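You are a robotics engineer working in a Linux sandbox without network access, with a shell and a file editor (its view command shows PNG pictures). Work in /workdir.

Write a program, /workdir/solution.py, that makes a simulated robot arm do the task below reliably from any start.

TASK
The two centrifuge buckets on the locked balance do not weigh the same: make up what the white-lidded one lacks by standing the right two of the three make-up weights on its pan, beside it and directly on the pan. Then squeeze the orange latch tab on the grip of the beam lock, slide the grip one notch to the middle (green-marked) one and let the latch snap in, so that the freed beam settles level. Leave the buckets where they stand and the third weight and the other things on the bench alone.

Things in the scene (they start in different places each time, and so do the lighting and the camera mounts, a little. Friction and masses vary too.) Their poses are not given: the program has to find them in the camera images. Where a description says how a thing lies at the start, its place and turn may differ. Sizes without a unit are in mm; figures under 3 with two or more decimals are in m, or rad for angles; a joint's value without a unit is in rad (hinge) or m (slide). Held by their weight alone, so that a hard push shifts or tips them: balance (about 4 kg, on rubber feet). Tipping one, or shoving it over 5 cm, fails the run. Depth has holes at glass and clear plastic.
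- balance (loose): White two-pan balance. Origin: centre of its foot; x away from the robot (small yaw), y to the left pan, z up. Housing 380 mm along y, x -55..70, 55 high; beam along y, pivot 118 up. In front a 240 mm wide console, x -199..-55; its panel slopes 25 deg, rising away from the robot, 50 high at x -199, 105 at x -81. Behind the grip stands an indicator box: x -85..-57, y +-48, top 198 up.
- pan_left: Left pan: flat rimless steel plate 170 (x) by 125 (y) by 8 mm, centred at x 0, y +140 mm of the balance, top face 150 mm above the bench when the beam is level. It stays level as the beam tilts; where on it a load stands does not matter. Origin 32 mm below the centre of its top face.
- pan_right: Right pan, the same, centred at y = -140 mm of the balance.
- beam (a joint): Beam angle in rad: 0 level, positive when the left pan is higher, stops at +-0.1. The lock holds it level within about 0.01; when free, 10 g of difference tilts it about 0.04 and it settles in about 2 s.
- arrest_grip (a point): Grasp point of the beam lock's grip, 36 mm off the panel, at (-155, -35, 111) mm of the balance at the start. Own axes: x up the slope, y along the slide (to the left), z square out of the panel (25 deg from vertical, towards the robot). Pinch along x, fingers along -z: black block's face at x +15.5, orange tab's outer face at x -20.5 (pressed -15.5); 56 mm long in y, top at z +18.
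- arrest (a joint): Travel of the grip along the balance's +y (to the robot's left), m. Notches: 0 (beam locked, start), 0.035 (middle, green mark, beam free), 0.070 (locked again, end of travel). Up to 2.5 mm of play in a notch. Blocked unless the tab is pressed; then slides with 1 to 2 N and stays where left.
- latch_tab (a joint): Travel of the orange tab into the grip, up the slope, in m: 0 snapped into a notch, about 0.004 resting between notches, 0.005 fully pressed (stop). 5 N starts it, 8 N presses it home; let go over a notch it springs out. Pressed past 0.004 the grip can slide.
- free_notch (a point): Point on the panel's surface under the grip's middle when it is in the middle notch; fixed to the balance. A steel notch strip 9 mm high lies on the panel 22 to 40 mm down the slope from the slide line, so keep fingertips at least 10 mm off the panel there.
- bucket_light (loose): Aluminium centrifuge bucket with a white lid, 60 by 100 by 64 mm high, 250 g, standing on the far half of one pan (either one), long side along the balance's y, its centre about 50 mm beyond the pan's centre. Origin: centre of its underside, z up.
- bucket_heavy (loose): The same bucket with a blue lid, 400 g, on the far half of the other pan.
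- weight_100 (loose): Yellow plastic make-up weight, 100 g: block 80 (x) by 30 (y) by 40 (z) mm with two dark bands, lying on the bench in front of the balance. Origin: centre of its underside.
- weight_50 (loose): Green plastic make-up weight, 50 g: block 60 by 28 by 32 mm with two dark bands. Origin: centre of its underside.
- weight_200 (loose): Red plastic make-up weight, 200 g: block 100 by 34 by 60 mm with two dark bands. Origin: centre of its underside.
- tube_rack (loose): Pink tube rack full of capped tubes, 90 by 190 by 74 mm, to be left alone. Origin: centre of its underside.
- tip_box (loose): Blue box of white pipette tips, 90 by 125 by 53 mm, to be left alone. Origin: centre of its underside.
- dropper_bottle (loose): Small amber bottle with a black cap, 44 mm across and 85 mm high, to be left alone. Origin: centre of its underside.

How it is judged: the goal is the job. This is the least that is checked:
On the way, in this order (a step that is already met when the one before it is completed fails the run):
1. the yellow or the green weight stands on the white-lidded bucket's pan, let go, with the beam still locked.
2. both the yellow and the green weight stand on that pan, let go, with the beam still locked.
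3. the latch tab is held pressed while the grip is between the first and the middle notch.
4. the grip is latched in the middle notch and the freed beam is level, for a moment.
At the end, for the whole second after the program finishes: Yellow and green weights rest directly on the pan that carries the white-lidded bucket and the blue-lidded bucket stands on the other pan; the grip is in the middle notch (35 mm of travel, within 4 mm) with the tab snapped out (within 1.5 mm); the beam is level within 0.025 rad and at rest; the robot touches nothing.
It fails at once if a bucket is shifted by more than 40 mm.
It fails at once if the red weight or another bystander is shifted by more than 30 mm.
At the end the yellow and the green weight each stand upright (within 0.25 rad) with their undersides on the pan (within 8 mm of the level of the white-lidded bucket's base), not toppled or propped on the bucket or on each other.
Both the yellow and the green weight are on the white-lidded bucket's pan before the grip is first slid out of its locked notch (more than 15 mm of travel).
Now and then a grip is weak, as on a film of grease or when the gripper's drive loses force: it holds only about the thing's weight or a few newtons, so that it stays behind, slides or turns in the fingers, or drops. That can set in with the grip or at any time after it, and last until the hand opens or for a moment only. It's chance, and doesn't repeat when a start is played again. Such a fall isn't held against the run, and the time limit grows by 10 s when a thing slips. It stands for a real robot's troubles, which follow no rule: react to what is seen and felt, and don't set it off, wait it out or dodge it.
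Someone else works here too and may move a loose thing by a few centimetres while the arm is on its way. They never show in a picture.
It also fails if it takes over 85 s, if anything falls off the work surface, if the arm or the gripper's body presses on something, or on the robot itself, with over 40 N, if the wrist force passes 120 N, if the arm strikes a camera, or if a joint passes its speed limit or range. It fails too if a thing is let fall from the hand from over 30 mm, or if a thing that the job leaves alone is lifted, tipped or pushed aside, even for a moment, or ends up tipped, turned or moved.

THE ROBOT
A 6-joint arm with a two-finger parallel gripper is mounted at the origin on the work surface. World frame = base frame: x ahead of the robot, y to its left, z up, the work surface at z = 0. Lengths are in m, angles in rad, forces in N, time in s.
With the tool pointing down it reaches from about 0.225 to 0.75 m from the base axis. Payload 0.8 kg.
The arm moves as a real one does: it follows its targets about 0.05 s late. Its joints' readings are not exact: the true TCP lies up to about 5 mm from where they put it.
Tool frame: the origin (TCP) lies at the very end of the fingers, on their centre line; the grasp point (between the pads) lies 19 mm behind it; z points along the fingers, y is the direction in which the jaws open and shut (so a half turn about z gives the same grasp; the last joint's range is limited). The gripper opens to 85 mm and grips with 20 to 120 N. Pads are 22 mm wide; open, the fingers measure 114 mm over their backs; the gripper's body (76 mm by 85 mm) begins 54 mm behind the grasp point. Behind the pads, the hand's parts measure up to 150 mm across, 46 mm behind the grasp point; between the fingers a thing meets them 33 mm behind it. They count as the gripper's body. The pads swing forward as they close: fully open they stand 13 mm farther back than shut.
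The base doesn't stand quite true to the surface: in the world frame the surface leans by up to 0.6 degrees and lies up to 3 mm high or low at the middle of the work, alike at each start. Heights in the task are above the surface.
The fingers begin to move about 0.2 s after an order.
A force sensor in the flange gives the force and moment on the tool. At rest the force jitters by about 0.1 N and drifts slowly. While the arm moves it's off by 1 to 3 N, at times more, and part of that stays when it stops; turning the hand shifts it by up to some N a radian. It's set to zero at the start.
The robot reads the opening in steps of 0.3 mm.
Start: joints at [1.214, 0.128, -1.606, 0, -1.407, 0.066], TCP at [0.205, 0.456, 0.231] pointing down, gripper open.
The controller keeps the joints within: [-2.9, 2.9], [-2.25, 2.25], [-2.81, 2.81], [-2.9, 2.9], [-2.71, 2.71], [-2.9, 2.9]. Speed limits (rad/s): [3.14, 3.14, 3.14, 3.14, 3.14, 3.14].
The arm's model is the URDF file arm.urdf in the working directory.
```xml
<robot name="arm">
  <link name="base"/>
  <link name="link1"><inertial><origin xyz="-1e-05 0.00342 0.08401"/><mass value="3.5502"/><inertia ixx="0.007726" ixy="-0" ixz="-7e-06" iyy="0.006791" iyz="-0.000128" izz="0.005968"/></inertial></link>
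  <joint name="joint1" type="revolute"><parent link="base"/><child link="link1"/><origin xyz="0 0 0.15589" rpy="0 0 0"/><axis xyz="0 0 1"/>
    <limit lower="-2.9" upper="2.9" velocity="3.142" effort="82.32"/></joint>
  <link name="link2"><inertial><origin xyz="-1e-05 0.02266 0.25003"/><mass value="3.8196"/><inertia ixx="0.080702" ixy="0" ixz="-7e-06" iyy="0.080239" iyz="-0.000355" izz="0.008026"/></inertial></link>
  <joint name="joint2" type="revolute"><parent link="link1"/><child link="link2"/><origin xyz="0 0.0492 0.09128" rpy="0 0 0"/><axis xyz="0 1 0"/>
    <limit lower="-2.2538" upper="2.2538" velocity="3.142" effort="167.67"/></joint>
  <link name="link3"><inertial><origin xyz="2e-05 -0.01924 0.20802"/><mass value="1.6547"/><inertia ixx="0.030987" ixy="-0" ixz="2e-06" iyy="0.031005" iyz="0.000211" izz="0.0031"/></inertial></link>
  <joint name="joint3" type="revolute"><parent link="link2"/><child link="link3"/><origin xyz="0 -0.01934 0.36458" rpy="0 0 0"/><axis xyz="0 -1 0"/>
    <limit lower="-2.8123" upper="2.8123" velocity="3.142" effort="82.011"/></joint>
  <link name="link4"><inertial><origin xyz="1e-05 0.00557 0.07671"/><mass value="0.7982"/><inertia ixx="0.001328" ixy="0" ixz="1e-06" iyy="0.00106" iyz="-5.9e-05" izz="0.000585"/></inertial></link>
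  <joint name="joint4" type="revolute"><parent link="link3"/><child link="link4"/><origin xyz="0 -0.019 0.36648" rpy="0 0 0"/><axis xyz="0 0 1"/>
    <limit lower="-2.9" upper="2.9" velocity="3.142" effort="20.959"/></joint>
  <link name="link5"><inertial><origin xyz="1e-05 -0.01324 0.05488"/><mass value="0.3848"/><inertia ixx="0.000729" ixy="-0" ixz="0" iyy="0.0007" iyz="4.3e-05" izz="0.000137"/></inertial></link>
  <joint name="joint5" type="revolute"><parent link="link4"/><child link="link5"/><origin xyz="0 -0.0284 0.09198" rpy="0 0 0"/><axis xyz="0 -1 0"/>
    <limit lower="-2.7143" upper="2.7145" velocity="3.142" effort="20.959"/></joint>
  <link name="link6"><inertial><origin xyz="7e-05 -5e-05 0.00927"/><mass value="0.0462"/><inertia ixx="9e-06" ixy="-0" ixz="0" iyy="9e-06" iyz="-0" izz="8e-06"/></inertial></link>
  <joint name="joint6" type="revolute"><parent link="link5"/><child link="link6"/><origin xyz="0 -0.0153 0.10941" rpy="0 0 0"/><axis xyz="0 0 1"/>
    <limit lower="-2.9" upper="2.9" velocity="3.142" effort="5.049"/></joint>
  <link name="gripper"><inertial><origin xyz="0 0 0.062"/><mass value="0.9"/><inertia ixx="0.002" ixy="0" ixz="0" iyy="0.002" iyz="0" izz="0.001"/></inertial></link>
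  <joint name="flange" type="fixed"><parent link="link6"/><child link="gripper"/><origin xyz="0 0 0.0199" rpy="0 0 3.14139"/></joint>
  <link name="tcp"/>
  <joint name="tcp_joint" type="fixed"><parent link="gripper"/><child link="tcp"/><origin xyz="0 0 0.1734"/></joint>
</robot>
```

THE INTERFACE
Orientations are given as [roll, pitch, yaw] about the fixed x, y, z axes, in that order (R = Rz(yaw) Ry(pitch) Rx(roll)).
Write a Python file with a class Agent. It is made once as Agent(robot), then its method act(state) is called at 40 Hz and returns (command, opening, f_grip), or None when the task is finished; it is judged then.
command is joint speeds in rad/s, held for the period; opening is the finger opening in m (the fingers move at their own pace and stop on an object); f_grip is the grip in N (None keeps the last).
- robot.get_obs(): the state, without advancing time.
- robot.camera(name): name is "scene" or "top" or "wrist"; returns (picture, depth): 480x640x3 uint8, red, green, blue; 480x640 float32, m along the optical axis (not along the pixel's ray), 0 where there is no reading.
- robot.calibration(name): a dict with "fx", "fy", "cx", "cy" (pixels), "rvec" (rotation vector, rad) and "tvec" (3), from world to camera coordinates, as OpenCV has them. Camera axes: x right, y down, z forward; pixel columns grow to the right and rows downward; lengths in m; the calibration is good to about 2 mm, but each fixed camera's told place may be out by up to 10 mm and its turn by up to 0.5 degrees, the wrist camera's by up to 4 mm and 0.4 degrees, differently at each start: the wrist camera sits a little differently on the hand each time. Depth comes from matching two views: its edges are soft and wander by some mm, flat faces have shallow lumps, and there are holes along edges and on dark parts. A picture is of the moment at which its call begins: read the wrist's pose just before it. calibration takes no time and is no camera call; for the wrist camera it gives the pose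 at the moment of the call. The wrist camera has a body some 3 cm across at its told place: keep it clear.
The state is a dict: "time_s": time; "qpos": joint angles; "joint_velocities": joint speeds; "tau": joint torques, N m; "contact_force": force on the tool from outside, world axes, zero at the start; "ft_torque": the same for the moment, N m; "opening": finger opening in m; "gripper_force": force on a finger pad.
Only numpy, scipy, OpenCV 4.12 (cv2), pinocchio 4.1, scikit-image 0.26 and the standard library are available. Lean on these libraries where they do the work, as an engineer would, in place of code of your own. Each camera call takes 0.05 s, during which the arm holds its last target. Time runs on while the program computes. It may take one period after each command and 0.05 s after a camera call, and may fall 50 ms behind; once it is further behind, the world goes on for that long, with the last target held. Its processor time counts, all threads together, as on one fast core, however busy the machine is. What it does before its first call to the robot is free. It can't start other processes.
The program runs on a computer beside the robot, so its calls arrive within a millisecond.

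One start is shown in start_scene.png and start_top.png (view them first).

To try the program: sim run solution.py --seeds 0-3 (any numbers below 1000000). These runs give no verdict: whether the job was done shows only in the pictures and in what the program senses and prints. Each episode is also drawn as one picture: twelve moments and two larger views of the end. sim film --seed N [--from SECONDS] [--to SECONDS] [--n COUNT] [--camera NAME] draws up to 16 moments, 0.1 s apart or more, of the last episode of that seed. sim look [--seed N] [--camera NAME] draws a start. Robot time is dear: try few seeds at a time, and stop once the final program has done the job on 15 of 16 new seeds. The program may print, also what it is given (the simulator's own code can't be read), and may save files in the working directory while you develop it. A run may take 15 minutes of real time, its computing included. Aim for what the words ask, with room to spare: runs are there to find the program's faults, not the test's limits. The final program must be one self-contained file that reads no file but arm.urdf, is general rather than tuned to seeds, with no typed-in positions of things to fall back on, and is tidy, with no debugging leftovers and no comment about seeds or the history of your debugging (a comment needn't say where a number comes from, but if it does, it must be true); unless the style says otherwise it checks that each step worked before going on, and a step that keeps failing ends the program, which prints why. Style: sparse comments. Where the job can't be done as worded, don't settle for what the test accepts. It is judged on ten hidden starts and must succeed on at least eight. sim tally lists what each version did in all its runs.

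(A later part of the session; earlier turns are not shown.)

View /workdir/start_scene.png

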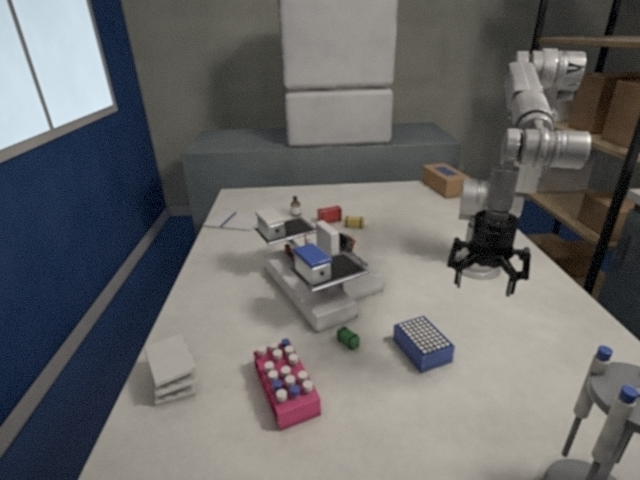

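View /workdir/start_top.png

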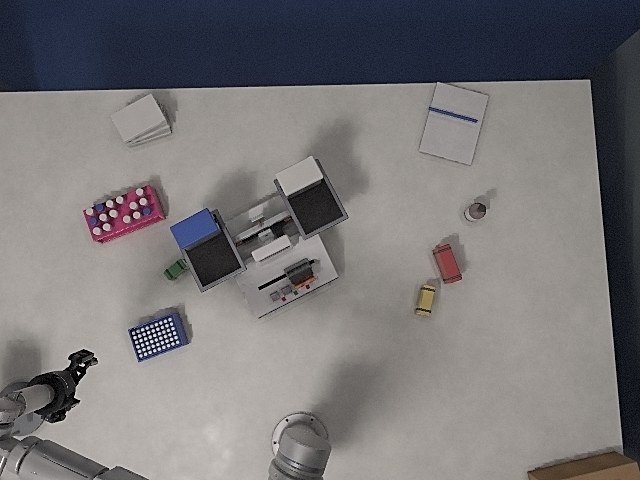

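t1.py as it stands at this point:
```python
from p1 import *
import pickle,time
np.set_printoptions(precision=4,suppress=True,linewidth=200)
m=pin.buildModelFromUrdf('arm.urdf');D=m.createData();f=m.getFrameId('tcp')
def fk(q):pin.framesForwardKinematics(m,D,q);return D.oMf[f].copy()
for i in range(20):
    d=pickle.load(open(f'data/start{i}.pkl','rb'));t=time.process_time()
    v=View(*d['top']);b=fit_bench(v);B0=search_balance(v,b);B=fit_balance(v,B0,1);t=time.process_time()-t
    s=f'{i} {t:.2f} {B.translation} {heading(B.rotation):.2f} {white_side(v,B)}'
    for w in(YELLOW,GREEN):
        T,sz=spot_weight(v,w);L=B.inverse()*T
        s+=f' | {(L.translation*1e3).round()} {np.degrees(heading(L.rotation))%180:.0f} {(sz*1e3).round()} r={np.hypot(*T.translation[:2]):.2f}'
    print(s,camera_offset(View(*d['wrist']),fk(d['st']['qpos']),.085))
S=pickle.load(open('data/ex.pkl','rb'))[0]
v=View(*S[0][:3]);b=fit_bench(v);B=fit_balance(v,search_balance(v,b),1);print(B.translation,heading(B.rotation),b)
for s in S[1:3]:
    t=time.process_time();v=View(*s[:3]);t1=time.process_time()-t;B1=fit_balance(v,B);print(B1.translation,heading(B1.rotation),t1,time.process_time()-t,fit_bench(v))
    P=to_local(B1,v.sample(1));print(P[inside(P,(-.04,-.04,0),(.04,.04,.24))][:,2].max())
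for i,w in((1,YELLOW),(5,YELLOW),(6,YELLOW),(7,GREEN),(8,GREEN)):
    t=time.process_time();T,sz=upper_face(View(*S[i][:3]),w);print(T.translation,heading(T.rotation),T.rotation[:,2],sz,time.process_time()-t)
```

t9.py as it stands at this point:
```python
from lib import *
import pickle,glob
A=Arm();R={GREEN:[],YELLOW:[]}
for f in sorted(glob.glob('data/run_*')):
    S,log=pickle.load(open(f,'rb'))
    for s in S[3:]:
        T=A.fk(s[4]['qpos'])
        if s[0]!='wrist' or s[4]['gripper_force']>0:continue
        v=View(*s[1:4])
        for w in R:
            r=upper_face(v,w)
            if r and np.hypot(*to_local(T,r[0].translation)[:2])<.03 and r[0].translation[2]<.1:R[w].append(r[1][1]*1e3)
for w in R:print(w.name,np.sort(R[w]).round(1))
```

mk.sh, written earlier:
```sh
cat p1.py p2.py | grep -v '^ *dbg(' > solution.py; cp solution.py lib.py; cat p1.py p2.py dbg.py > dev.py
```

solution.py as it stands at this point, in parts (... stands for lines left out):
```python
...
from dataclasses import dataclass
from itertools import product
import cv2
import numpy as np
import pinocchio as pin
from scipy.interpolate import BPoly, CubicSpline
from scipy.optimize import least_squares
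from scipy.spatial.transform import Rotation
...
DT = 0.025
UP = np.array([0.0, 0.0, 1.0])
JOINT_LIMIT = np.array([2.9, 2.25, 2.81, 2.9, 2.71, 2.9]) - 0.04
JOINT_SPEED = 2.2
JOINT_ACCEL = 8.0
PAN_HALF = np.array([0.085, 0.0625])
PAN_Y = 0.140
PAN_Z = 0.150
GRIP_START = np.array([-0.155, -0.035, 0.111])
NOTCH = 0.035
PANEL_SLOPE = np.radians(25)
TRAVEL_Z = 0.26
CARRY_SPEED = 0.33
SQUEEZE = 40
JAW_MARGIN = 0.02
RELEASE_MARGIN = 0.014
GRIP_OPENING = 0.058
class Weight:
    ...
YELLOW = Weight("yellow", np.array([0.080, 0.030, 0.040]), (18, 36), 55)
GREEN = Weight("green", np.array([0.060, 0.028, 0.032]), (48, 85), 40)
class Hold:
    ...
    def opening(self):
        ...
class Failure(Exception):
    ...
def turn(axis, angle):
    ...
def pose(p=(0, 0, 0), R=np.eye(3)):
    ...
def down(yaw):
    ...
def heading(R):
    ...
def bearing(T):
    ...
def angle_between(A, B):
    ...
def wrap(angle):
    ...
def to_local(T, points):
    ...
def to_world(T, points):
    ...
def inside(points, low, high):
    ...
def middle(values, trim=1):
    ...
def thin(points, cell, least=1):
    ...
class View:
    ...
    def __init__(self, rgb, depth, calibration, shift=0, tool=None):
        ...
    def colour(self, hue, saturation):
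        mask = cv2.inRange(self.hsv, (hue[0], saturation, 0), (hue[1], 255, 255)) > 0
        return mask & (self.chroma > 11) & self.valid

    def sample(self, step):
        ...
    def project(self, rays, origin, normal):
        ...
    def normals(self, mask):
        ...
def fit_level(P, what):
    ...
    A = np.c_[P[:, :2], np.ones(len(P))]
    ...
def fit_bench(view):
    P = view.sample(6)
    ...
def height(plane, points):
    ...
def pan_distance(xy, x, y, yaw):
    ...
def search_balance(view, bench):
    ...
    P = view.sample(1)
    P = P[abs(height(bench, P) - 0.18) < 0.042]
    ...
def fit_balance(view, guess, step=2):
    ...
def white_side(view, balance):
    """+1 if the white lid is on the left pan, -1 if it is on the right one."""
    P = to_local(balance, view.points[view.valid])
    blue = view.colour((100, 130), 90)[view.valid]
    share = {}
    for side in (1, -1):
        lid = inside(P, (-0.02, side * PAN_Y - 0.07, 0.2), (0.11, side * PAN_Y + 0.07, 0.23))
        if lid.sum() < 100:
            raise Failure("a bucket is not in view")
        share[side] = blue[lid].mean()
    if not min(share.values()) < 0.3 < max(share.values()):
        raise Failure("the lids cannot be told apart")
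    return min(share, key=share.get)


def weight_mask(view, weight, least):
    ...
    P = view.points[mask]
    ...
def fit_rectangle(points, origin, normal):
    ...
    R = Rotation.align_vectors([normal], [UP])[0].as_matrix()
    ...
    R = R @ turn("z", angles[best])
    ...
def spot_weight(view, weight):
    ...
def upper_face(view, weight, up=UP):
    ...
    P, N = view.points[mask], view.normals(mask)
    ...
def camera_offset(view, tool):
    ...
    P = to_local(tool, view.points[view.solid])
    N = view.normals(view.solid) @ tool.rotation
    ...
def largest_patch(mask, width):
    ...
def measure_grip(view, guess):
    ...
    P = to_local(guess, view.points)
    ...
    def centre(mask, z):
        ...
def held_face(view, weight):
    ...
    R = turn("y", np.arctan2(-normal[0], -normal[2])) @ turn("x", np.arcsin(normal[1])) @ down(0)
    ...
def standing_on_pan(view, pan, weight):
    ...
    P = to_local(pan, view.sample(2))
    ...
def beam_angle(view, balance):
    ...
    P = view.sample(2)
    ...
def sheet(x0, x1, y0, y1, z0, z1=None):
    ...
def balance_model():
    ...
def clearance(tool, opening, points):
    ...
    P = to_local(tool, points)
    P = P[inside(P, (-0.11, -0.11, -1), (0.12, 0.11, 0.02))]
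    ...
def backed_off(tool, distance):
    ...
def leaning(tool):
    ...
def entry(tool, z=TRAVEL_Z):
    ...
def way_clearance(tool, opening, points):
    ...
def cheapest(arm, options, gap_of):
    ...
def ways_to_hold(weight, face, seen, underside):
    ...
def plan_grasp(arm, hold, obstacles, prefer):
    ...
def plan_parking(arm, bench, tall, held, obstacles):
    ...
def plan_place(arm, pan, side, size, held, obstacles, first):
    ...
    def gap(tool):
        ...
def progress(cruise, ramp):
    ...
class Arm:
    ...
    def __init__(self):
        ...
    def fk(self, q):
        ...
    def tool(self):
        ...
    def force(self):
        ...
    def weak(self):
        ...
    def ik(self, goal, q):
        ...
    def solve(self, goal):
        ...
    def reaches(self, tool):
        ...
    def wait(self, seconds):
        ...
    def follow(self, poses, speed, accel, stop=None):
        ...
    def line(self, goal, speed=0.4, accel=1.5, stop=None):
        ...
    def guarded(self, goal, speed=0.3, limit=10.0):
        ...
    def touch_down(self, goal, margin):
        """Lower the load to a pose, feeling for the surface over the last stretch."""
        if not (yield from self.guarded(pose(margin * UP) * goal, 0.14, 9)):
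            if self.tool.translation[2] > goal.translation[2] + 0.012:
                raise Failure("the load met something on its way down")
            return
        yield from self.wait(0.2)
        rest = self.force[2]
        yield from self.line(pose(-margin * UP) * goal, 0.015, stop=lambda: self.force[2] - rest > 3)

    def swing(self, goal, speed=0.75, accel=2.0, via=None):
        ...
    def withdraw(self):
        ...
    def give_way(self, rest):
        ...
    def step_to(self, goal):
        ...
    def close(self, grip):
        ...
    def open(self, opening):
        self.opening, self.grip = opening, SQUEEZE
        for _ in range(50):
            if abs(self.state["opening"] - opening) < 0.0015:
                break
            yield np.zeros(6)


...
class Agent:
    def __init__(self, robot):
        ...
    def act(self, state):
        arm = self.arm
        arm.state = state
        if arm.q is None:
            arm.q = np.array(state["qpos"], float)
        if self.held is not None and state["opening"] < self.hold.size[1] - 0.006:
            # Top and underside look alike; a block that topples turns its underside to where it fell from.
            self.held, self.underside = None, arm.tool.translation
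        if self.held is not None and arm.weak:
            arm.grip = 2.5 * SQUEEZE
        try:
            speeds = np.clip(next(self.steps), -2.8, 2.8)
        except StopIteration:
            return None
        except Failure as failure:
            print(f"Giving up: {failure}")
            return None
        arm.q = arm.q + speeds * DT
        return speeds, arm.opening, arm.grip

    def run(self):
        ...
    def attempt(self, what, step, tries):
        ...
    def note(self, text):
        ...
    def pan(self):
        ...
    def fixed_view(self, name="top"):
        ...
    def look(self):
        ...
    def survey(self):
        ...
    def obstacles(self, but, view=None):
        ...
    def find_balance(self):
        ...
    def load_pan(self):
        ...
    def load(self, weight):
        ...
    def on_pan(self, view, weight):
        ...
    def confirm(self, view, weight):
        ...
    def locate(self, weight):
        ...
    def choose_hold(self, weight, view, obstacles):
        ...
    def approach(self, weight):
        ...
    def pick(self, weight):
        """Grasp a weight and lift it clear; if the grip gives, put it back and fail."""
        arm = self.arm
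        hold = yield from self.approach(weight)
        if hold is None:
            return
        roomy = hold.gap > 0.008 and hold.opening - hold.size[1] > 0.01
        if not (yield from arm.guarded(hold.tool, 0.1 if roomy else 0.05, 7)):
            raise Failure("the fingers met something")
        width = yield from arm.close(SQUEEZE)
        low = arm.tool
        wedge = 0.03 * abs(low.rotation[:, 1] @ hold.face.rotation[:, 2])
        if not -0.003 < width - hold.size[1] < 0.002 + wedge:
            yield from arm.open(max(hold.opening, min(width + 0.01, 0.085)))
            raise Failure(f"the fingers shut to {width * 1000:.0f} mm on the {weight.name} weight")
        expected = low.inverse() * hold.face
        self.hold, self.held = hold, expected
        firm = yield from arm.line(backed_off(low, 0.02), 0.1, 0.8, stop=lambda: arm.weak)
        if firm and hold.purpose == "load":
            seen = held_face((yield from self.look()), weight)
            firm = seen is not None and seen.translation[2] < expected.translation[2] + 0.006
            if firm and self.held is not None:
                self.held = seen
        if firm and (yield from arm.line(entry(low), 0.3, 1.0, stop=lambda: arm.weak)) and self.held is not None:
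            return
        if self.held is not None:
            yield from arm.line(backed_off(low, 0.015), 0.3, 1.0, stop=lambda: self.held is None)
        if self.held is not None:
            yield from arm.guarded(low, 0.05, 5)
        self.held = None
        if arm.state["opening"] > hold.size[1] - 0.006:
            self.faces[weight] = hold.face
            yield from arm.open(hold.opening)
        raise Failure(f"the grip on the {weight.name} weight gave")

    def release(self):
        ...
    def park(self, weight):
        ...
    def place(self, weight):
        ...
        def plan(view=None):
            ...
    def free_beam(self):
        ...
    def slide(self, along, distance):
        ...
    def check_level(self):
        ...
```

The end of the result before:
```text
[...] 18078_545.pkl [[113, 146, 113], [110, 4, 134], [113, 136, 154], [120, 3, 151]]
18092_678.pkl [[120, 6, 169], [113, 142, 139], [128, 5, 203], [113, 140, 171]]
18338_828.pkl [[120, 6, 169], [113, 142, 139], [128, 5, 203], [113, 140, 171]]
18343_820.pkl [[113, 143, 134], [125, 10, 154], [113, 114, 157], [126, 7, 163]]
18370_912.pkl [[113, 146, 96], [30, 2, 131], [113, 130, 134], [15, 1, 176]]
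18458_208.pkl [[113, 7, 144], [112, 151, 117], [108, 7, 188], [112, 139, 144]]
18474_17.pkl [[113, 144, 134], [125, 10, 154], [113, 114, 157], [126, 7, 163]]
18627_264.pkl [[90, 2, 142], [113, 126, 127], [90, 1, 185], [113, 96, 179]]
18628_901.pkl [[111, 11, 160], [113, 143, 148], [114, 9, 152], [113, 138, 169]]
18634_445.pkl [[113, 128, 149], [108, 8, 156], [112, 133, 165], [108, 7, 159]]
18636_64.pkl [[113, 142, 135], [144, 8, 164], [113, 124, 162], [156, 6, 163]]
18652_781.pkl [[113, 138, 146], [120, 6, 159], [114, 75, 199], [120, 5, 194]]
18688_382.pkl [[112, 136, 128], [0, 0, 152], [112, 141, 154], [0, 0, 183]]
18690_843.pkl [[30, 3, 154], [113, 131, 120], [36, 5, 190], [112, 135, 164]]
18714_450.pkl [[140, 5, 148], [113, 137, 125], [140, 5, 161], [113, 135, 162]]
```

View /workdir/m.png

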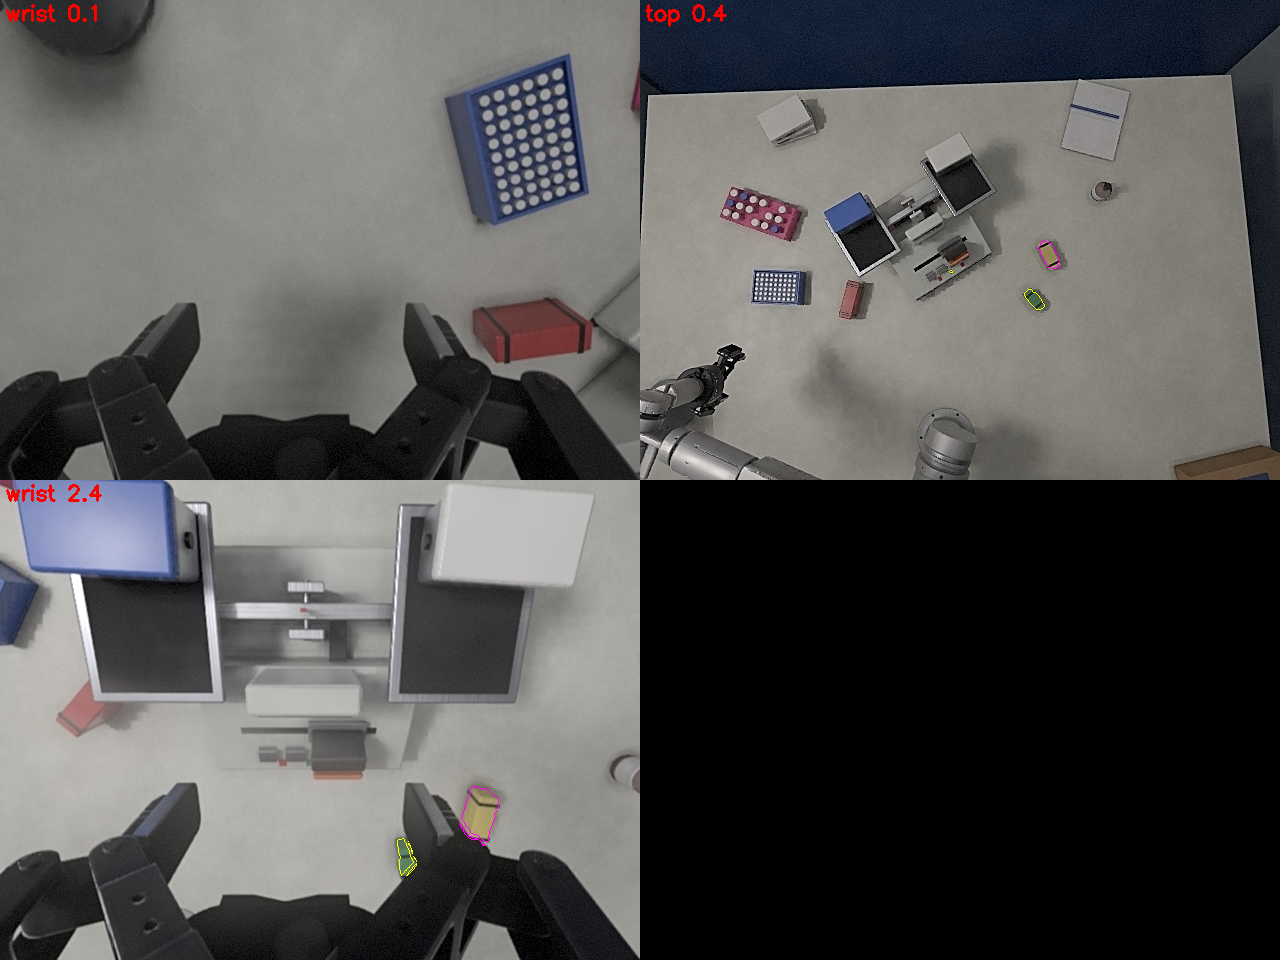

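```bash
cd /workdir; python3 - <<'E'
def rep(a,b):
    global s
    assert a in s,a
    s=s.replace(a,b)
s=open('p1.py').read()
rep('''        mask = cv2.inRange(self.hsv, (hue[0], saturation, 0), (hue[1], 255, 255)) > 0
        return mask & (self.chroma > 11) & self.valid''','''        """Pixels of a hue; glare lowers their saturation but leaves their chroma."""
        mask = cv2.inRange(self.hsv, (hue[0], 0, 0), (hue[1], 255, 255)) > 0
        strong = (self.hsv[..., 1] >= saturation) & (self.chroma > 11) | (self.chroma > saturation // 2)
        return mask & strong & self.valid''')
rep('''    blue = view.colour((100, 130), 90)[view.valid]
    share = {}
''','''    blue = view.rgb[view.valid] @ np.array([-1, 0, 1])
    blueness = {}
''')
rep('''        share[side] = blue[lid].mean()
    if not min(share.values()) < 0.3 < max(share.values()):''','''        blueness[side] = blue[lid].mean()
    if abs(blueness[1] - blueness[-1]) < 15:''')
rep("min(share, key=share.get)","min(blueness, key=blueness.get)")
open('p1.py','w').write(s)
s=open('p2.py').read()
rep('''        if self.held is not None and arm.weak:
            arm.grip = 2.5 * SQUEEZE
''','')
rep('''        if self.held is not None:
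            yield from arm.line(backed_off(low, 0.015), 0.3, 1.0, stop=lambda: self.held is None)
        if self.held is not None:
            yield from arm.guarded(low, 0.05, 5)
''','''        if arm.tool.translation[2] > low.translation[2] + 0.035:
            yield from arm.line(backed_off(low, 0.028), 0.3, 1.0, stop=lambda: self.held is None)
        rest = arm.force[2]
        yield from arm.line(low, 0.03, stop=lambda: self.held is None or arm.force[2] - rest > 5)
''')
rep('''        if not (yield from self.guarded(pose(margin * UP) * goal, 0.14, 9)):
            if self.tool.translation[2] > goal.translation[2] + 0.012:
                raise Failure("the load met something on its way down")
            return
''','''        for above, speed in ((0.026, 0.2), (margin, 0.04)):
            if not (yield from self.guarded(pose(above * UP) * goal, speed, 8)):
                if self.tool.translation[2] > goal.translation[2] + 0.012:
                    raise Failure("the load met something on its way down")
                return
''')
rep("self.opening, self.grip = opening, SQUEEZE\n        for _","self.opening = opening\n        for _")
open('p2.py','w').write(s)
E
sh mk.sh; sed -i 's/,fk(d\[.st.\]\[.qpos.\]),.085))/,fk(d["st"]["qpos"])))/' t1.py; python3 t1.py 2>&1 | cut -c1-130| head -20; python3 t9.py;  cat solution.py
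```

```text
0 1.00 [0.5929 0.0512 0.0041] -0.35 1 | [  10. -360.   39.] 75 [83. 39.] r=0.56 | [-351.  178.   35.] 150 [64. 29.] r=0.47 [ 0.002
1 1.05 [0.6222 0.0628 0.0032] 0.37 1 | [-103.  300.   40.] 129 [80. 41.] r=0.52 | [-420. -257.   36.] 77 [64. 31.] r=0.46 [-0.0002
2 1.37 [ 0.6114 -0.0224  0.0083] 0.08 1 | [-217.  288.   42.] 92 [84. 33.] r=0.45 | [-315. -297.   33.] 41 [61. 29.] r=0.47 [ 0.00
3 1.07 [ 0.5634  0.1354 -0.0017] 0.04 1 | [-160. -430.   35.] 45 [79. 40.] r=0.52 | [ -83. -364.   30.] 109 [61. 29.] r=0.55 [0.00
4 1.31 [ 0.598   0.1115 -0.0062] -0.15 1 | [ -46. -247.   39.] 175 [85. 36.] r=0.53 | [-204.  172.   34.] 21 [59. 31.] r=0.53 [-0.
5 1.29 [ 0.631  -0.101  -0.0022] -0.35 -1 | [-103. -308.   40.] 103 [88. 36.] r=0.56 | [-253.  239.   35.] 176 [59. 31.] r=0.52 [-
6 1.29 [ 0.6051 -0.0354  0.0025] 0.19 -1 | [-128.  285.   42.] 104 [81. 34.] r=0.48 | [-268. -161.   34.] 97 [57. 26.] r=0.45 [-0.
7 1.41 [0.6364 0.0805 0.003 ] 0.27 -1 | [-345. -280.   41.] 133 [79. 37.] r=0.47 | [-290. -395.   30.] 49 [64. 32.] r=0.59 [0.0007
8 1.54 [ 0.6    -0.054   0.0014] -0.06 1 | [-159.  227.   39.] 141 [80. 36.] r=0.49 | [-114. -277.   30.] 84 [61. 30.] r=0.57 [0. 
9 1.35 [ 0.5994 -0.0948  0.0005] 0.03 -1 | [-224. -188.   41.] 19 [79. 41.] r=0.48 | [-147.  293.   33.] 43 [62. 30.] r=0.49 [ 0.0
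10 1.24 [ 0.6123 -0.0387  0.0004] 0.00 1 | [-209.  269.   45.] 124 [77. 33.] r=0.46 | [-143. -429.   28.] 68 [63. 31.] r=0.66 [0.0
11 1.28 [ 0.5654 -0.1274 -0.0014] -0.59 -1 | [  67. -274.   40.] 47 [80. 38.] r=0.61 | [-103. -350.   37.] 135 [62. 31.] r=0.46 [ 
12 1.35 [0.5563 0.2014 0.0022] 0.47 1 | [-298. -273.   38.] 171 [79. 39.] r=0.45 | [-298. -375.   27.] 89 [63. 29.] r=0.53 [-0.001
13 1.12 [0.5542 0.1851 0.0105] 0.47 1 | [-266. -251.   38.] 63 [80. 33.] r=0.46 | [-292. -483.   29.] 62 [60. 25.] r=0.64 [ 0.0001
14 1.30 [0.5507 0.0838 0.005 ] 0.49 -1 | [-83. 253.  43.] 37 [87. 35.] r=0.45 | [-313. -194.   31.] 94 [61. 31.] r=0.43 [ 0.0016 -
15 1.18 [0.6086 0.1566 0.0077] -0.18 -1 | [ -58. -317.   39.] 75 [77. 33.] r=0.52 | [-279.  125.   36.] 52 [57. 28.] r=0.48 [-0.00
16 1.23 [0.6029 0.0032 0.0016] -0.32 1 | [-417.  199.   40.] 3 [81. 42.] r=0.42 | [   4. -280.   32.] 114 [61. 27.] r=0.58 [0.0021
17 1.02 [ 0.6004 -0.0588  0.0013] 0.01 -1 | [-196.  345.   43.] 1 [76. 34.] r=0.49 | [-189. -217.   33.] 53 [60. 29.] r=0.50 [-0.0
18 1.62 [ 0.6031 -0.0177 -0.0047] 0.11 -1 | [-125.  204.   44.] 71 [82. 36.] r=0.49 | [-291. -227.   32.] 29 [62. 32.] r=0.43 [ 0.
19 0.83 [ 0.5813 -0.0785 -0.0027] -0.60 -1 | [ -61. -363.   41.] 57 [79. 37.] r=0.48 | [-334.  271.   36.] 9 [58. 32.] r=0.57 [0.0
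green [24.4 24.5 24.5 25.  25.1 25.2 25.2 25.3 25.4 25.5 25.5 25.5 25.5 25.5
 25.6 25.7 25.7 25.7 25.7 25.8 25.8 25.8 25.8 25.8 25.9 25.9 25.9 25.9
 25.9 26.  26.  26.  26.  26.1 26.1 26.1 26.1 26.2 26.2 26.2 26.2 26.2
 26.2 26.3 26.3 26.3 26.3 26.3 26.3 26.3 26.4 26.4 26.4 26.4 26.4 26.4
 26.5 26.5 26.5 26.5 26.5 26.5 26.5 26.5 26.5 26.6 26.6 26.6 26.7 26.7
 26.7 26.7 26.8 26.8 26.9 27.2 29.8 30.7]
yellow [25.7 26.8 27.  27.1 27.2 27.2 27.2 27.2 27.2 27.2 27.3 27.3 27.4 27.4
 27.5 27.6 27.6 27.6 27.6 27.7 27.7 27.7 27.8 27.8 27.9 27.9 27.9 28.
 28.  28.  28.  28.1 28.1 28.1 28.1 28.1 28.1 28.1 28.1 28.2 28.2 28.2
 28.2 28.2 28.2 28.2 28.2 28.2 28.2 28.2 28.3 28.3 28.3 28.3 28.3 28.3
 28.3 28.3 28.3 28.3 28.3 28.4 28.4 28.4 28.5 28.5 28.5 28.5 28.5 28.5
 28.6 28.6 28.6 28.6 28.7 28.7 28.7 28.8 28.9 29.3 30.1 30.1 30.1 30.4
 31.  36.8 37.2 37.5 37.9 38.  38.3]
"""Make up the light pan of a two-pan balance with two weights, then free its beam."""
from dataclasses import dataclass
from itertools import product

import cv2
import numpy as np
import pinocchio as pin
from scipy.interpolate import BPoly, CubicSpline
from scipy.optimize import least_squares
from scipy.spatial.transform import Rotation

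cv2.setNumThreads(1)

DT = 0.025
UP = np.array([0.0, 0.0, 1.0])
JOINT_LIMIT = np.array([2.9, 2.25, 2.81, 2.9, 2.71, 2.9]) - 0.04
JOINT_SPEED = 2.2
JOINT_ACCEL = 8.0

PAN_HALF = np.array([0.085, 0.0625])
PAN_Y = 0.140
PAN_Z = 0.150
GRIP_START = np.array([-0.155, -0.035, 0.111])
NOTCH = 0.035
PANEL_SLOPE = np.radians(25)

TRAVEL_Z = 0.26
CARRY_SPEED = 0.33
SQUEEZE = 40
JAW_MARGIN = 0.02
RELEASE_MARGIN = 0.014
GRIP_OPENING = 0.058


@dataclass(eq=False)
class Weight:
    name: str
    size: np.ndarray
    hue: tuple
    saturation: int


YELLOW = Weight("yellow", np.array([0.080, 0.030, 0.040]), (18, 36), 55)
GREEN = Weight("green", np.array([0.060, 0.028, 0.032]), (48, 85), 40)


@dataclass
class Hold:
    """A way to take a block of this size, in the frame of its upper face, across y."""
    face: pin.SE3
    size: np.ndarray
    purpose: str  # "load" it on the pan, "move" it to free bench, or "tip" it there so that its +x face is up
    tool: pin.SE3 = None
    gap: float = 0.0

    @property
    def opening(self):
        return min(self.size[1] + JAW_MARGIN, 0.085)


class Failure(Exception):
    """A step did not work."""


def turn(axis, angle):
    return Rotation.from_euler(axis, angle).as_matrix()


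def pose(p=(0, 0, 0), R=np.eye(3)):
    return pin.SE3(np.array(R, float), np.array(p, float))


def down(yaw):
    return turn("z", yaw) @ turn("x", np.pi)


def heading(R):
    return np.arctan2(R[1, 0], R[0, 0])


def bearing(T):
    return np.arctan2(T.translation[1], T.translation[0])


def angle_between(A, B):
    return np.linalg.norm(pin.log3(A.T @ B))


def wrap(angle):
    return (angle + np.pi) % (2 * np.pi) - np.pi


def to_local(T, points):
    return (points - T.translation) @ T.rotation


def to_world(T, points):
    return points @ T.rotation.T + T.translation


def inside(points, low, high):
    return ((points > low) & (points < high)).all(-1)


def middle(values, trim=1):
    return np.percentile(values, [trim, 100 - trim], axis=0).mean(0)


def thin(points, cell, least=1):
    """One point for each cell that holds enough of them."""
    keys = np.floor(points / cell).astype(np.int64) @ [1 << 40, 1 << 20, 1]
    _, index, count = np.unique(keys, return_index=True, return_counts=True)
    return points[index[count >= least]]


# ---------------------------------------------------------------- perception

class View:
    """One picture, with a world point for each pixel."""

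    def __init__(self, rgb, depth, calibration, shift=0, tool=None):
        self.tool, c = tool, calibration
        R = cv2.Rodrigues(np.asarray(c["rvec"], float))[0]
        self.eye = -R.T @ np.asarray(c["tvec"]) + shift
        v, u = np.indices(depth.shape, dtype=np.float32)
        rays = cv2.merge([(u - float(c["cx"])) / float(c["fx"]), (v - float(c["cy"])) / float(c["fy"]),
                          np.ones_like(u)])
        self.rays = cv2.transform(rays, R.T)
        self.points = self.rays * depth[..., None] + self.eye.astype(np.float32)
        self.valid = depth > 0
        few = rgb[::8, ::8].reshape(-1, 3).astype(float) + 1
        few = few[few.min(1) >= np.median(few.min(1))]
        tint = np.median(few / few.mean(1, keepdims=True), axis=0)
        self.rgb = cv2.transform(cv2.GaussianBlur(rgb, (3, 3), 0), np.diag(1 / tint))
        self.hsv = cv2.cvtColor(self.rgb, cv2.COLOR_RGB2HSV)
        self.chroma = cv2.multiply(self.hsv[..., 1], self.hsv[..., 2], scale=1 / 255)
        kernel = np.ones((5, 5), np.uint8)
        step = cv2.dilate(depth, kernel) - cv2.erode(np.where(self.valid, depth, np.float32(9)), kernel)
        self.solid = self.valid & (step < 0.07 * depth) & (abs(depth - cv2.medianBlur(depth, 5)) < 0.008 * depth)

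    def colour(self, hue, saturation):
        """Pixels of a hue; glare lowers their saturation but leaves their chroma."""
        mask = cv2.inRange(self.hsv, (hue[0], 0, 0), (hue[1], 255, 255)) > 0
        strong = (self.hsv[..., 1] >= saturation) & (self.chroma > 11) | (self.chroma > saturation // 2)
        return mask & strong & self.valid

    def sample(self, step):
        return self.points[::step, ::step][self.solid[::step, ::step]]

    def project(self, rays, origin, normal):
        """Where the rays meet a plane."""
        return self.eye + rays * ((origin - self.eye) @ normal / (rays @ normal))[:, None]

    def normals(self, mask):
        v, u = np.nonzero(mask)
        v, u = v.clip(3, mask.shape[0] - 4), u.clip(3, mask.shape[1] - 4)
        P = self.points
        n = np.cross(P[v + 3, u] - P[v - 3, u], P[v, u + 3] - P[v, u - 3])
        return n / (np.linalg.norm(n, axis=1, keepdims=True) + 1e-12)


def fit_level(P, what):
    """Coefficients of the plane z = a x + b y + c on which most of the points lie."""
    if len(P) < 60:
        raise Failure(f"{what} is not in view")
    A = np.c_[P[:, :2], np.ones(len(P))]
    keep = np.ones(len(P), bool)
    for tolerance in (0.01, 0.005, 0.003, 0.003):
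        plane = np.linalg.lstsq(A[keep], P[keep, 2], rcond=None)[0]
        keep = abs(A @ plane - P[:, 2]) < tolerance
    return plane


def fit_bench(view):
    P = view.sample(6)
    return fit_level(P[inside(P, (0.05, -0.6, -0.03), (0.85, 0.6, 0.03))], "the bench")


def height(plane, points):
    return points[..., 2] - points[..., :2] @ plane[:2] - plane[2]


def pan_distance(xy, x, y, yaw):
    """Signed distance to the outline of the nearer pan."""
    d = abs((xy - (x, y)) @ turn("z", yaw)[:2, :2])
    return (abs(d - (0, PAN_Y)) - PAN_HALF).max(1)


def search_balance(view, bench):
    """Rough pose of the balance, from the outline of its tall parts."""
    cell, corner, half = 0.005, np.array([0.1, -0.65]), 50
    P = view.sample(1)
    P = P[abs(height(bench, P) - 0.18) < 0.042]
    ij = ((P[:, :2] - corner) / cell).astype(int)
    tall = np.zeros((190, 260), np.float32)
    tall[tuple(ij[inside(ij, -1, tall.shape)].T)] = 1
    xy = (np.indices((2 * half + 1,) * 2).reshape(2, -1).T - half) * cell
    best = (0, None)
    for yaw in np.arange(-0.9, 0.91, 0.05):
        d = pan_distance(xy, 0, 0, yaw).reshape(2 * half + 1, -1)
        template = ((d < 0) - 1.0 * ((d >= 0) & (d < 0.02))) / (d < 0).sum()
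        _, score, _, (j, i) = cv2.minMaxLoc(cv2.matchTemplate(tall, template.astype(np.float32), cv2.TM_CCORR))
        if score > best[0]:
            x, y = corner + (np.array([i, j]) + half + 0.5) * cell
            best = (score, pose((x, y, bench @ (x, y, 1)), turn("z", yaw)))
    if best[0] < 0.5:
        raise Failure("the balance was not found")
    return best[1]


def fit_balance(view, guess, step=2):
    """Fit the pans' outlines between the rays that end on a pan and those that pass it."""
    valid = view.valid[::step, ::step]
    P, rays = view.points[::step, ::step][valid], view.rays[::step, ::step][valid]
    params = np.r_[guess.translation[:2], heading(guess.rotation)]
    level = guess.translation[2] + PAN_Z
    flat = (abs(P[:, 2] - level) < 0.015) & (pan_distance(P[:, :2], *params) < -0.01)
    if flat.sum() < 100:
        raise Failure("the pans are not in view")
    level = np.median(P[flat, 2])
    on = P[abs(P[:, 2] - level) < 0.007, :2]
    off = view.project(rays[P[:, 2] < level - 0.025], level * UP, UP)[:, :2]
    xy, sign = np.r_[on, off], np.r_[np.ones(len(on)), -np.ones(len(off))]
    for band in (0.04, 0.008):
        near = np.flatnonzero(abs(pan_distance(xy, *params)) < band)
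        near = near[::len(near) // 3000 + 1]
        params = least_squares(lambda p: np.maximum(sign[near] * pan_distance(xy[near], *p) + 0.002, 0),
                               params, loss="soft_l1", f_scale=0.002, x_scale=(1, 1, 6),
                               ftol=1e-4, gtol=None, max_nfev=25).x
    return pose((*params[:2], level - PAN_Z), turn("z", params[2]))


def white_side(view, balance):
    """+1 if the white lid is on the left pan, -1 if it is on the right one."""
    P = to_local(balance, view.points[view.valid])
    blue = view.rgb[view.valid] @ np.array([-1, 0, 1])
    blueness = {}
    for side in (1, -1):
        lid = inside(P, (-0.02, side * PAN_Y - 0.07, 0.2), (0.11, side * PAN_Y + 0.07, 0.23))
        if lid.sum() < 100:
            raise Failure("a bucket is not in view")
        blueness[side] = blue[lid].mean()
    if abs(blueness[1] - blueness[-1]) < 15:
        raise Failure("the lids cannot be told apart")
    return min(blueness, key=blueness.get)


def weight_mask(view, weight, least):
    """Pixels of the largest patch of the weight's colour, joined over its dark bands."""
    mask = view.colour(weight.hue, weight.saturation)
    P = view.points[mask]
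    ij = ((P[:, :2] - (-0.1, -0.8)) / 0.004).astype(int)
    grid = np.zeros((260, 400), np.uint8)
    ok = inside(P, (0.0, -0.78, -0.02), (0.8, 0.78, 0.4)) & (np.hypot(P[:, 0], P[:, 1]) < 0.8)
    if ok.sum() < least:
        return None
    grid[tuple(ij[ok].T)] = 1
    labels = cv2.connectedComponents(cv2.dilate(grid, np.ones((3, 3), np.uint8)))[1][tuple(ij[ok].T)]
    ok[ok] = labels == np.bincount(labels).argmax()
    mask[mask] = ok
    return mask if ok.sum() >= least else None


def fit_rectangle(points, origin, normal):
    """Frame (x along the length, z the normal) and size of the points' outline in a plane."""
    R = Rotation.align_vectors([normal], [UP])[0].as_matrix()
    flat = ((points - origin) @ R)[:, :2]
    core = flat[::len(flat) // 1500 + 1]
    angles = np.radians(np.arange(0, 180, 1.0))
    spans = np.ptp(np.percentile(core @ [np.cos(angles), np.sin(angles)], [1, 99], axis=0), axis=0)
    best = (spans * np.roll(spans, 90) + 1e-3 * np.roll(spans, 90)).argmin()
    R = R @ turn("z", angles[best])
    low, high = np.percentile((points - origin) @ R, [0.5, 99.5], axis=0)[:, :2]
    return pose(origin + R[:, :2] @ (low + high) / 2, R), high - low


def spot_weight(view, weight):
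    """Rough frame and size of the weight's upper face, from far away."""
    mask = weight_mask(view, weight, 40)
    if mask is None:
        return None
    top = np.percentile(view.points[mask][:, 2], 75) * UP
    return fit_rectangle(view.project(view.rays[mask], top, UP), top, UP)


def upper_face(view, weight, up=UP):
    """Frame and size of the weight's upper face, from near by."""
    mask = weight_mask(view, weight, 250)
    if mask is None:
        return None
    P, N = view.points[mask], view.normals(mask)
    keep = N @ up > 0.65
    for _ in range(3):
        if keep.sum() < 60:
            return None
        normal = np.median(N[keep], axis=0)
        normal /= np.linalg.norm(normal)
        keep = N @ normal > 0.9
    origin = np.median(P[keep], axis=0)
    for _ in range(3):
        face = P[keep & (abs((P - origin) @ normal) < 0.003)].astype(float)
        if len(face) < 50:
            return None
        origin = face.mean(0)
        normal = np.linalg.eigh(np.cov(face.T))[1][:, 0]
        normal *= np.sign(normal @ up)
    # Only the connected part of the plane counts: the bucket mirrors the weight's colour.
    flat = view.valid & (abs(view.points @ normal.astype(np.float32) - origin @ normal) < 0.004)
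    labels = cv2.connectedComponents(cv2.dilate(flat.astype(np.uint8), np.ones((3, 3), np.uint8)))[1]
< truncated lines 343-796 >
...e * pose((-0.08, 0, 0.33), down(0)))
        view = yield from self.look()
        self.balance = fit_balance(view, self.balance)
        return view

    def obstacles(self, but, view=None):
        """Points on everything that stands on the bench, but for one weight."""
        parts = [self.clutter, to_world(self.balance, self.model)]
        for weight, face in self.faces.items():
            x, y, _ = weight.size / 2
            if weight is not but:
                parts.append(to_world(face, sheet(-x, x, -y, y, 0)))
        if view is not None:
            P = view.sample(2)
            P = P[(P[:, 2] > 0.018) & (P[:, 2] < 0.23)]
            parts.append(thin(P[~inside(to_local(view.tool, P), (-0.06, -0.1, -1), (0.06, 0.1, 0.025))], 0.006, 3))
        return np.vstack(parts)

    def find_balance(self):
        """Locate the balance and all round it, and bring the cameras into line with the hand."""
        view = yield from self.look()
        self.wrist_shift = self.wrist_shift + camera_offset(view, view.tool)
        top = self.fixed_view()
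        rough = self.balance = fit_balance(top, search_balance(top, fit_bench(top)), 1)
        view = yield from self.survey()
        self.side, self.bench = white_side(view, self.balance), fit_bench(view)
        shift = self.balance.translation - rough.translation
        self.top_shift = self.top_shift + shift
        top.points += shift
        top.eye += shift
        P = top.sample(1)
        P = P[inside(P, (0.1, -0.8, 0.018), (0.9, 0.8, 0.11))]
        local = to_local(self.balance, P)
        P = P[~inside(local, (-0.21, -0.13, -1), (0, 0.13, 1)) & ~inside(local, (-0.065, -0.2, -1), (0.08, 0.2, 1))]
        for weight in (GREEN, YELLOW):
            found = spot_weight(top, weight)
            if found is not None:
                self.faces[weight] = found[0]
                P = P[~inside(abs(to_local(found[0], P)), -1, (*(found[1] / 2 + 0.008), 0.05))]
        self.clutter = thin(P, 0.006)
        self.note(f"the white lid is on the {'left' if self.side > 0 else 'right'} pan")

    def load_pan(self):
        try:
            for weight in (GREEN, YELLOW):
                if weight not in self.placed:
                    yield from self.load(weight)
                    self.underside = None
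            view = yield from self.survey()
            for weight in (GREEN, YELLOW):
                self.confirm(view, weight)
        except Failure:
            if self.underside is None:
                self.underside = self.arm.tool.translation
            raise

    def load(self, weight):
        for _ in range(4):
            if self.held is None:
                yield from self.pick(weight)
            if weight not in self.placed:
                yield from self.place(weight) if self.hold.purpose == "load" else self.park(weight)
            if weight in self.placed:
                self.note(f"the {weight.name} weight stands on the pan")
                return
        raise Failure(f"the {weight.name} weight cannot be brought upright and within grasp")

    def on_pan(self, view, weight):
        """Whether a weight stands on the pan, which is then put on record."""
        face = standing_on_pan(view, self.pan, weight)
        if face is not None:
            self.faces[weight] = self.pan * face
            self.placed.add(weight)
        return face is not None

    def confirm(self, view, weight):
        self.placed.discard(weight)
        self.faces.pop(weight, None)
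        if not self.on_pan(view, weight):
            raise Failure(f"the {weight.name} weight does not stand on the pan")

    def locate(self, weight):
        """Rough frame of a weight's upper face, from memory or else from the fixed cameras."""
        if weight in self.faces:
            return self.faces.pop(weight)
        yield from self.arm.wait(0.4)
        found = spot_weight(self.fixed_view(), weight)
        if found is None or found[1][0] < 0.8 * weight.size[0]:
            aside = np.copysign(1.1, bearing(self.arm.tool))
            yield from self.arm.swing(pose(R=turn("z", aside)) * pose((0.3, 0, 0.3), down(0)))
            yield from self.arm.wait(0.1)
            found = spot_weight(self.fixed_view(), weight) or spot_weight(self.fixed_view("scene"), weight)
        if found is None:
            raise Failure(f"the {weight.name} weight is not in view")
        return found[0]

    def choose_hold(self, weight, view, obstacles):
        found = upper_face(view, weight)
        if found is None or found[1][1] < 0.018:
            raise Failure(f"the {weight.name} weight is not where it was seen")
        face, seen = found
        if face.rotation[2, 2] > 0.99:
            face = pose(face.translation, turn("z", heading(face.rotation)))
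        ways, holds = ways_to_hold(weight, face, seen, self.underside), []
        if ways[0].purpose == "tip":
            self.underside = ways[0].face.act(np.array([-1.0, 0, 0]))
        for hold in ways:
            try:
                hold.tool, hold.gap = plan_grasp(self.arm, hold, obstacles, view.tool.rotation)
            except Failure:
                continue
            holds.append(hold)
            if hold.gap > (0.01 if hold.purpose == "tip" else 0.003):
                return hold
        if not holds:
            raise Failure(f"the {weight.name} weight is out of reach")
        return max(holds, key=lambda hold: hold.gap)

    def approach(self, weight):
        """Line the open hand up just over a weight; returns the hold, or None if it can stay where it is."""
        arm = self.arm
        hold = Hold((yield from self.locate(weight)), weight.size, "load")
        arm.opening = hold.opening
        yield from arm.swing(entry(plan_grasp(arm, hold, self.obstacles(weight), down(bearing(hold.face)))[0]))
        for _ in range(6):
            view = yield from self.look()
            if self.placed and self.on_pan(view, weight):
                yield from arm.withdraw()
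                return None
            obstacles, here = self.obstacles(weight, view), arm.tool
            hold = self.choose_hold(weight, view, obstacles)
            way = to_local(here, hold.tool.translation)
            aside, spin = np.hypot(*way[:2]), angle_between(here.rotation, hold.tool.rotation)
            close = way[2] < 0.1 and aside < 0.012 and spin < 0.3
            if hold.gap < (0.002 if close else -0.004):
                raise Failure(f"there is no room to grasp the {weight.name} weight")
            yield from arm.open(hold.opening)
            if close and aside < 0.002 and spin < 0.04:
                return hold
            ready = backed_off(hold.tool, min(hold.size[2], 0.05) + 0.03)
            if spin > 0.6 or min(clearance(pin.SE3.Interpolate(here, ready, s), hold.opening, obstacles)
                                 for s in np.linspace(0, 1, 8)) < min(hold.gap, 0.006) - 0.001:
                yield from arm.withdraw()
                yield from arm.swing(entry(hold.tool))
            if not (yield from arm.guarded(ready, 0.3, 12)):
                raise Failure("the hand met something on its way down")
            if close:
                return hold
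        raise Failure(f"the {weight.name} weight keeps moving")

    def pick(self, weight):
        """Grasp a weight and lift it clear; if the grip gives, put it back and fail."""
        arm = self.arm
        hold = yield from self.approach(weight)
        if hold is None:
            return
        roomy = hold.gap > 0.008 and hold.opening - hold.size[1] > 0.01
        if not (yield from arm.guarded(hold.tool, 0.1 if roomy else 0.05, 7)):
            raise Failure("the fingers met something")
        width = yield from arm.close(SQUEEZE)
        low = arm.tool
        wedge = 0.03 * abs(low.rotation[:, 1] @ hold.face.rotation[:, 2])
        if not -0.003 < width - hold.size[1] < 0.002 + wedge:
            yield from arm.open(max(hold.opening, min(width + 0.01, 0.085)))
            raise Failure(f"the fingers shut to {width * 1000:.0f} mm on the {weight.name} weight")
        expected = low.inverse() * hold.face
        self.hold, self.held = hold, expected
        firm = yield from arm.line(backed_off(low, 0.02), 0.1, 0.8, stop=lambda: arm.weak)
        if firm and hold.purpose == "load":
            seen = held_face((yield from self.look()), weight)
            firm = seen is not None and seen.translation[2] < expected.translation[2] + 0.006
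            if firm and self.held is not None:
                self.held = seen
        if firm and (yield from arm.line(entry(low), 0.3, 1.0, stop=lambda: arm.weak)) and self.held is not None:
            return
        if arm.tool.translation[2] > low.translation[2] + 0.035:
            yield from arm.line(backed_off(low, 0.028), 0.3, 1.0, stop=lambda: self.held is None)
        rest = arm.force[2]
        yield from arm.line(low, 0.03, stop=lambda: self.held is None or arm.force[2] - rest > 5)
        self.held = None
        if arm.state["opening"] > hold.size[1] - 0.006:
            self.faces[weight] = hold.face
            yield from arm.open(hold.opening)
        raise Failure(f"the grip on the {weight.name} weight gave")

    def release(self):
        arm = self.arm
        if self.held is not None:
            self.held = None
            yield from arm.open(min(arm.state["opening"] + RELEASE_MARGIN, 0.085))
        yield from arm.withdraw()

    def park(self, weight):
        """Stand a weight on free bench, where it can be taken properly."""
        arm, hold = self.arm, self.hold
        held, tall = self.held, hold.size[2]
        if hold.purpose == "tip":
            held, tall = held * pose((hold.size[0] / 2, 0, -tall / 2), turn("y", np.pi / 2)), hold.size[0]
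        self.note(f"the {weight.name} weight has to be {'stood up' if hold.purpose == 'tip' else 'moved'} first")
        goal, gap = plan_parking(arm, self.bench, tall, held, self.obstacles(weight))
        if gap < 0.005:
            raise Failure("there is no free place on the bench")
        yield from arm.swing(entry(goal), CARRY_SPEED, 1.0)
        if self.held is None:
            raise Failure(f"the {weight.name} weight fell on the way")
        yield from arm.touch_down(goal, 0.007)
        if self.held is not None:
            self.faces[weight] = goal * held
            if self.underside is not None:
                self.underside = goal.act(to_local(hold.tool, self.underside))
        yield from self.release()

    def place(self, weight):
        arm = self.arm

        def plan(view=None):
            if self.held is None:
                raise Failure(f"the {weight.name} weight fell on the way")
            return plan_place(arm, self.pan, self.side, weight.size, self.held, self.obstacles(weight, view),
                              not self.placed)

        # From the far side the load goes round the console, so that it never hangs over the mechanism.
        x, y, _ = to_local(self.balance, arm.tool.translation)
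        via = None
        if self.side * y < 0.08:
            via = to_world(self.balance, np.array([[min(x, -0.34), y, 0], [-0.38, self.side * 0.24, 0]]))
        yield from arm.swing(entry(plan()[0], 0.245), CARRY_SPEED, 1.0, via)
        view = yield from self.look()
        if self.held is not None:
            self.held = held_face(view, weight) or self.held
        self.balance = fit_balance(view, self.balance)
        goal, gap = plan(view)
        if gap < -0.002:
            raise Failure("there is no room on the pan")
        if (np.hypot(*to_local(arm.tool, goal.translation)[:2]) > 0.004
                or angle_between(arm.tool.rotation, goal.rotation) > 0.1):
            yield from arm.swing(entry(goal, 0.245), CARRY_SPEED, 1.0)
        if self.held is not None:
            yield from arm.touch_down(goal, 0.0045)
        yield from self.release()
        self.confirm((yield from self.look()), weight)

    def free_beam(self):
        arm = self.arm
        arm.opening = GRIP_OPENING
        grip = self.balance * pose(GRIP_START, turn("y", -PANEL_SLOPE))
        hand = pose((0, 0, -0.017), down(np.pi / 2))
        if not arm.reaches(grip * hand):
            hand = hand * pose(R=turn("z", np.pi))
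        yield from arm.swing(entry(grip * hand))
        aim, other_aims = 0.0, iter((0.002, -0.002, 0.004, -0.004))
        for _ in range(4):
            yield from arm.line(backed_off(grip * hand, 0.075))
            grip, to_mark, pressed = measure_grip((yield from self.look()), grip)
            if self.mark_bias is None:
                # The grip starts exactly one notch away, which calibrates this view of it.
                self.mark_bias = np.clip(to_mark - NOTCH, -0.006, 0.006)
            remaining = to_mark - self.mark_bias
            self.note(f"the grip is {remaining * 1000:.1f} mm from the middle notch, its tab {pressed * 1000:.1f} mm in")
            if abs(remaining) < 0.005 and pressed < 0.0015:
                yield from arm.withdraw()
                return
            if abs(remaining + aim) < 0.0015:
                aim = next(other_aims)
            if np.hypot(*to_local(arm.tool, grip.translation)[:2]) > 0.006:
                yield from arm.line(backed_off(grip * hand, 0.075))
            if not (yield from arm.guarded(grip * pose((-0.001, 0, 0)) * hand, 0.1, 8)):
                raise Failure("the fingers met something at the grip")
            moved = yield from self.slide(grip.rotation[:, 1], remaining + aim)
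            yield from arm.open(GRIP_OPENING)
            yield from arm.line(backed_off(arm.tool, 0.04))
            grip = grip * pose((0, moved, 0))
        raise Failure("the grip does not latch in the middle notch")

    def slide(self, along, distance):
        """Squeeze the tab and slide the grip, yielding across the slide; returns how far the hand went."""
        arm = self.arm
        rest = arm.force
        yield from arm.close(30)
        start, gone, drift = arm.tool, 0.0, np.zeros(3)
        for share in progress(abs(distance) / 0.035 + 0.01, 0.3):
            if not 0.028 < arm.state["opening"] < 0.0322 or abs((arm.force - rest) @ along) > 12:
                self.note("the grip does not slide")
                break
            gone = distance * share
            drift += arm.give_way(rest)
            drift -= along * (drift @ along)
            yield from arm.step_to(pose(start.translation + gone * along + drift, start.rotation))
        yield from arm.wait(0.15)
        return gone

    def check_level(self):
        angle = beam_angle((yield from self.survey()), self.balance)
        for _ in range(6):
            yield from self.arm.wait(0.4)
            before, angle = angle, beam_angle((yield from self.look()), self.balance)
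            if abs(angle) < 0.02 and abs(angle - before) < 0.003:
                self.note(f"done: the beam is free and rests at {angle:.3f} rad")
                return
        raise Failure(f"the freed beam stands at {angle:.3f} rad")
```

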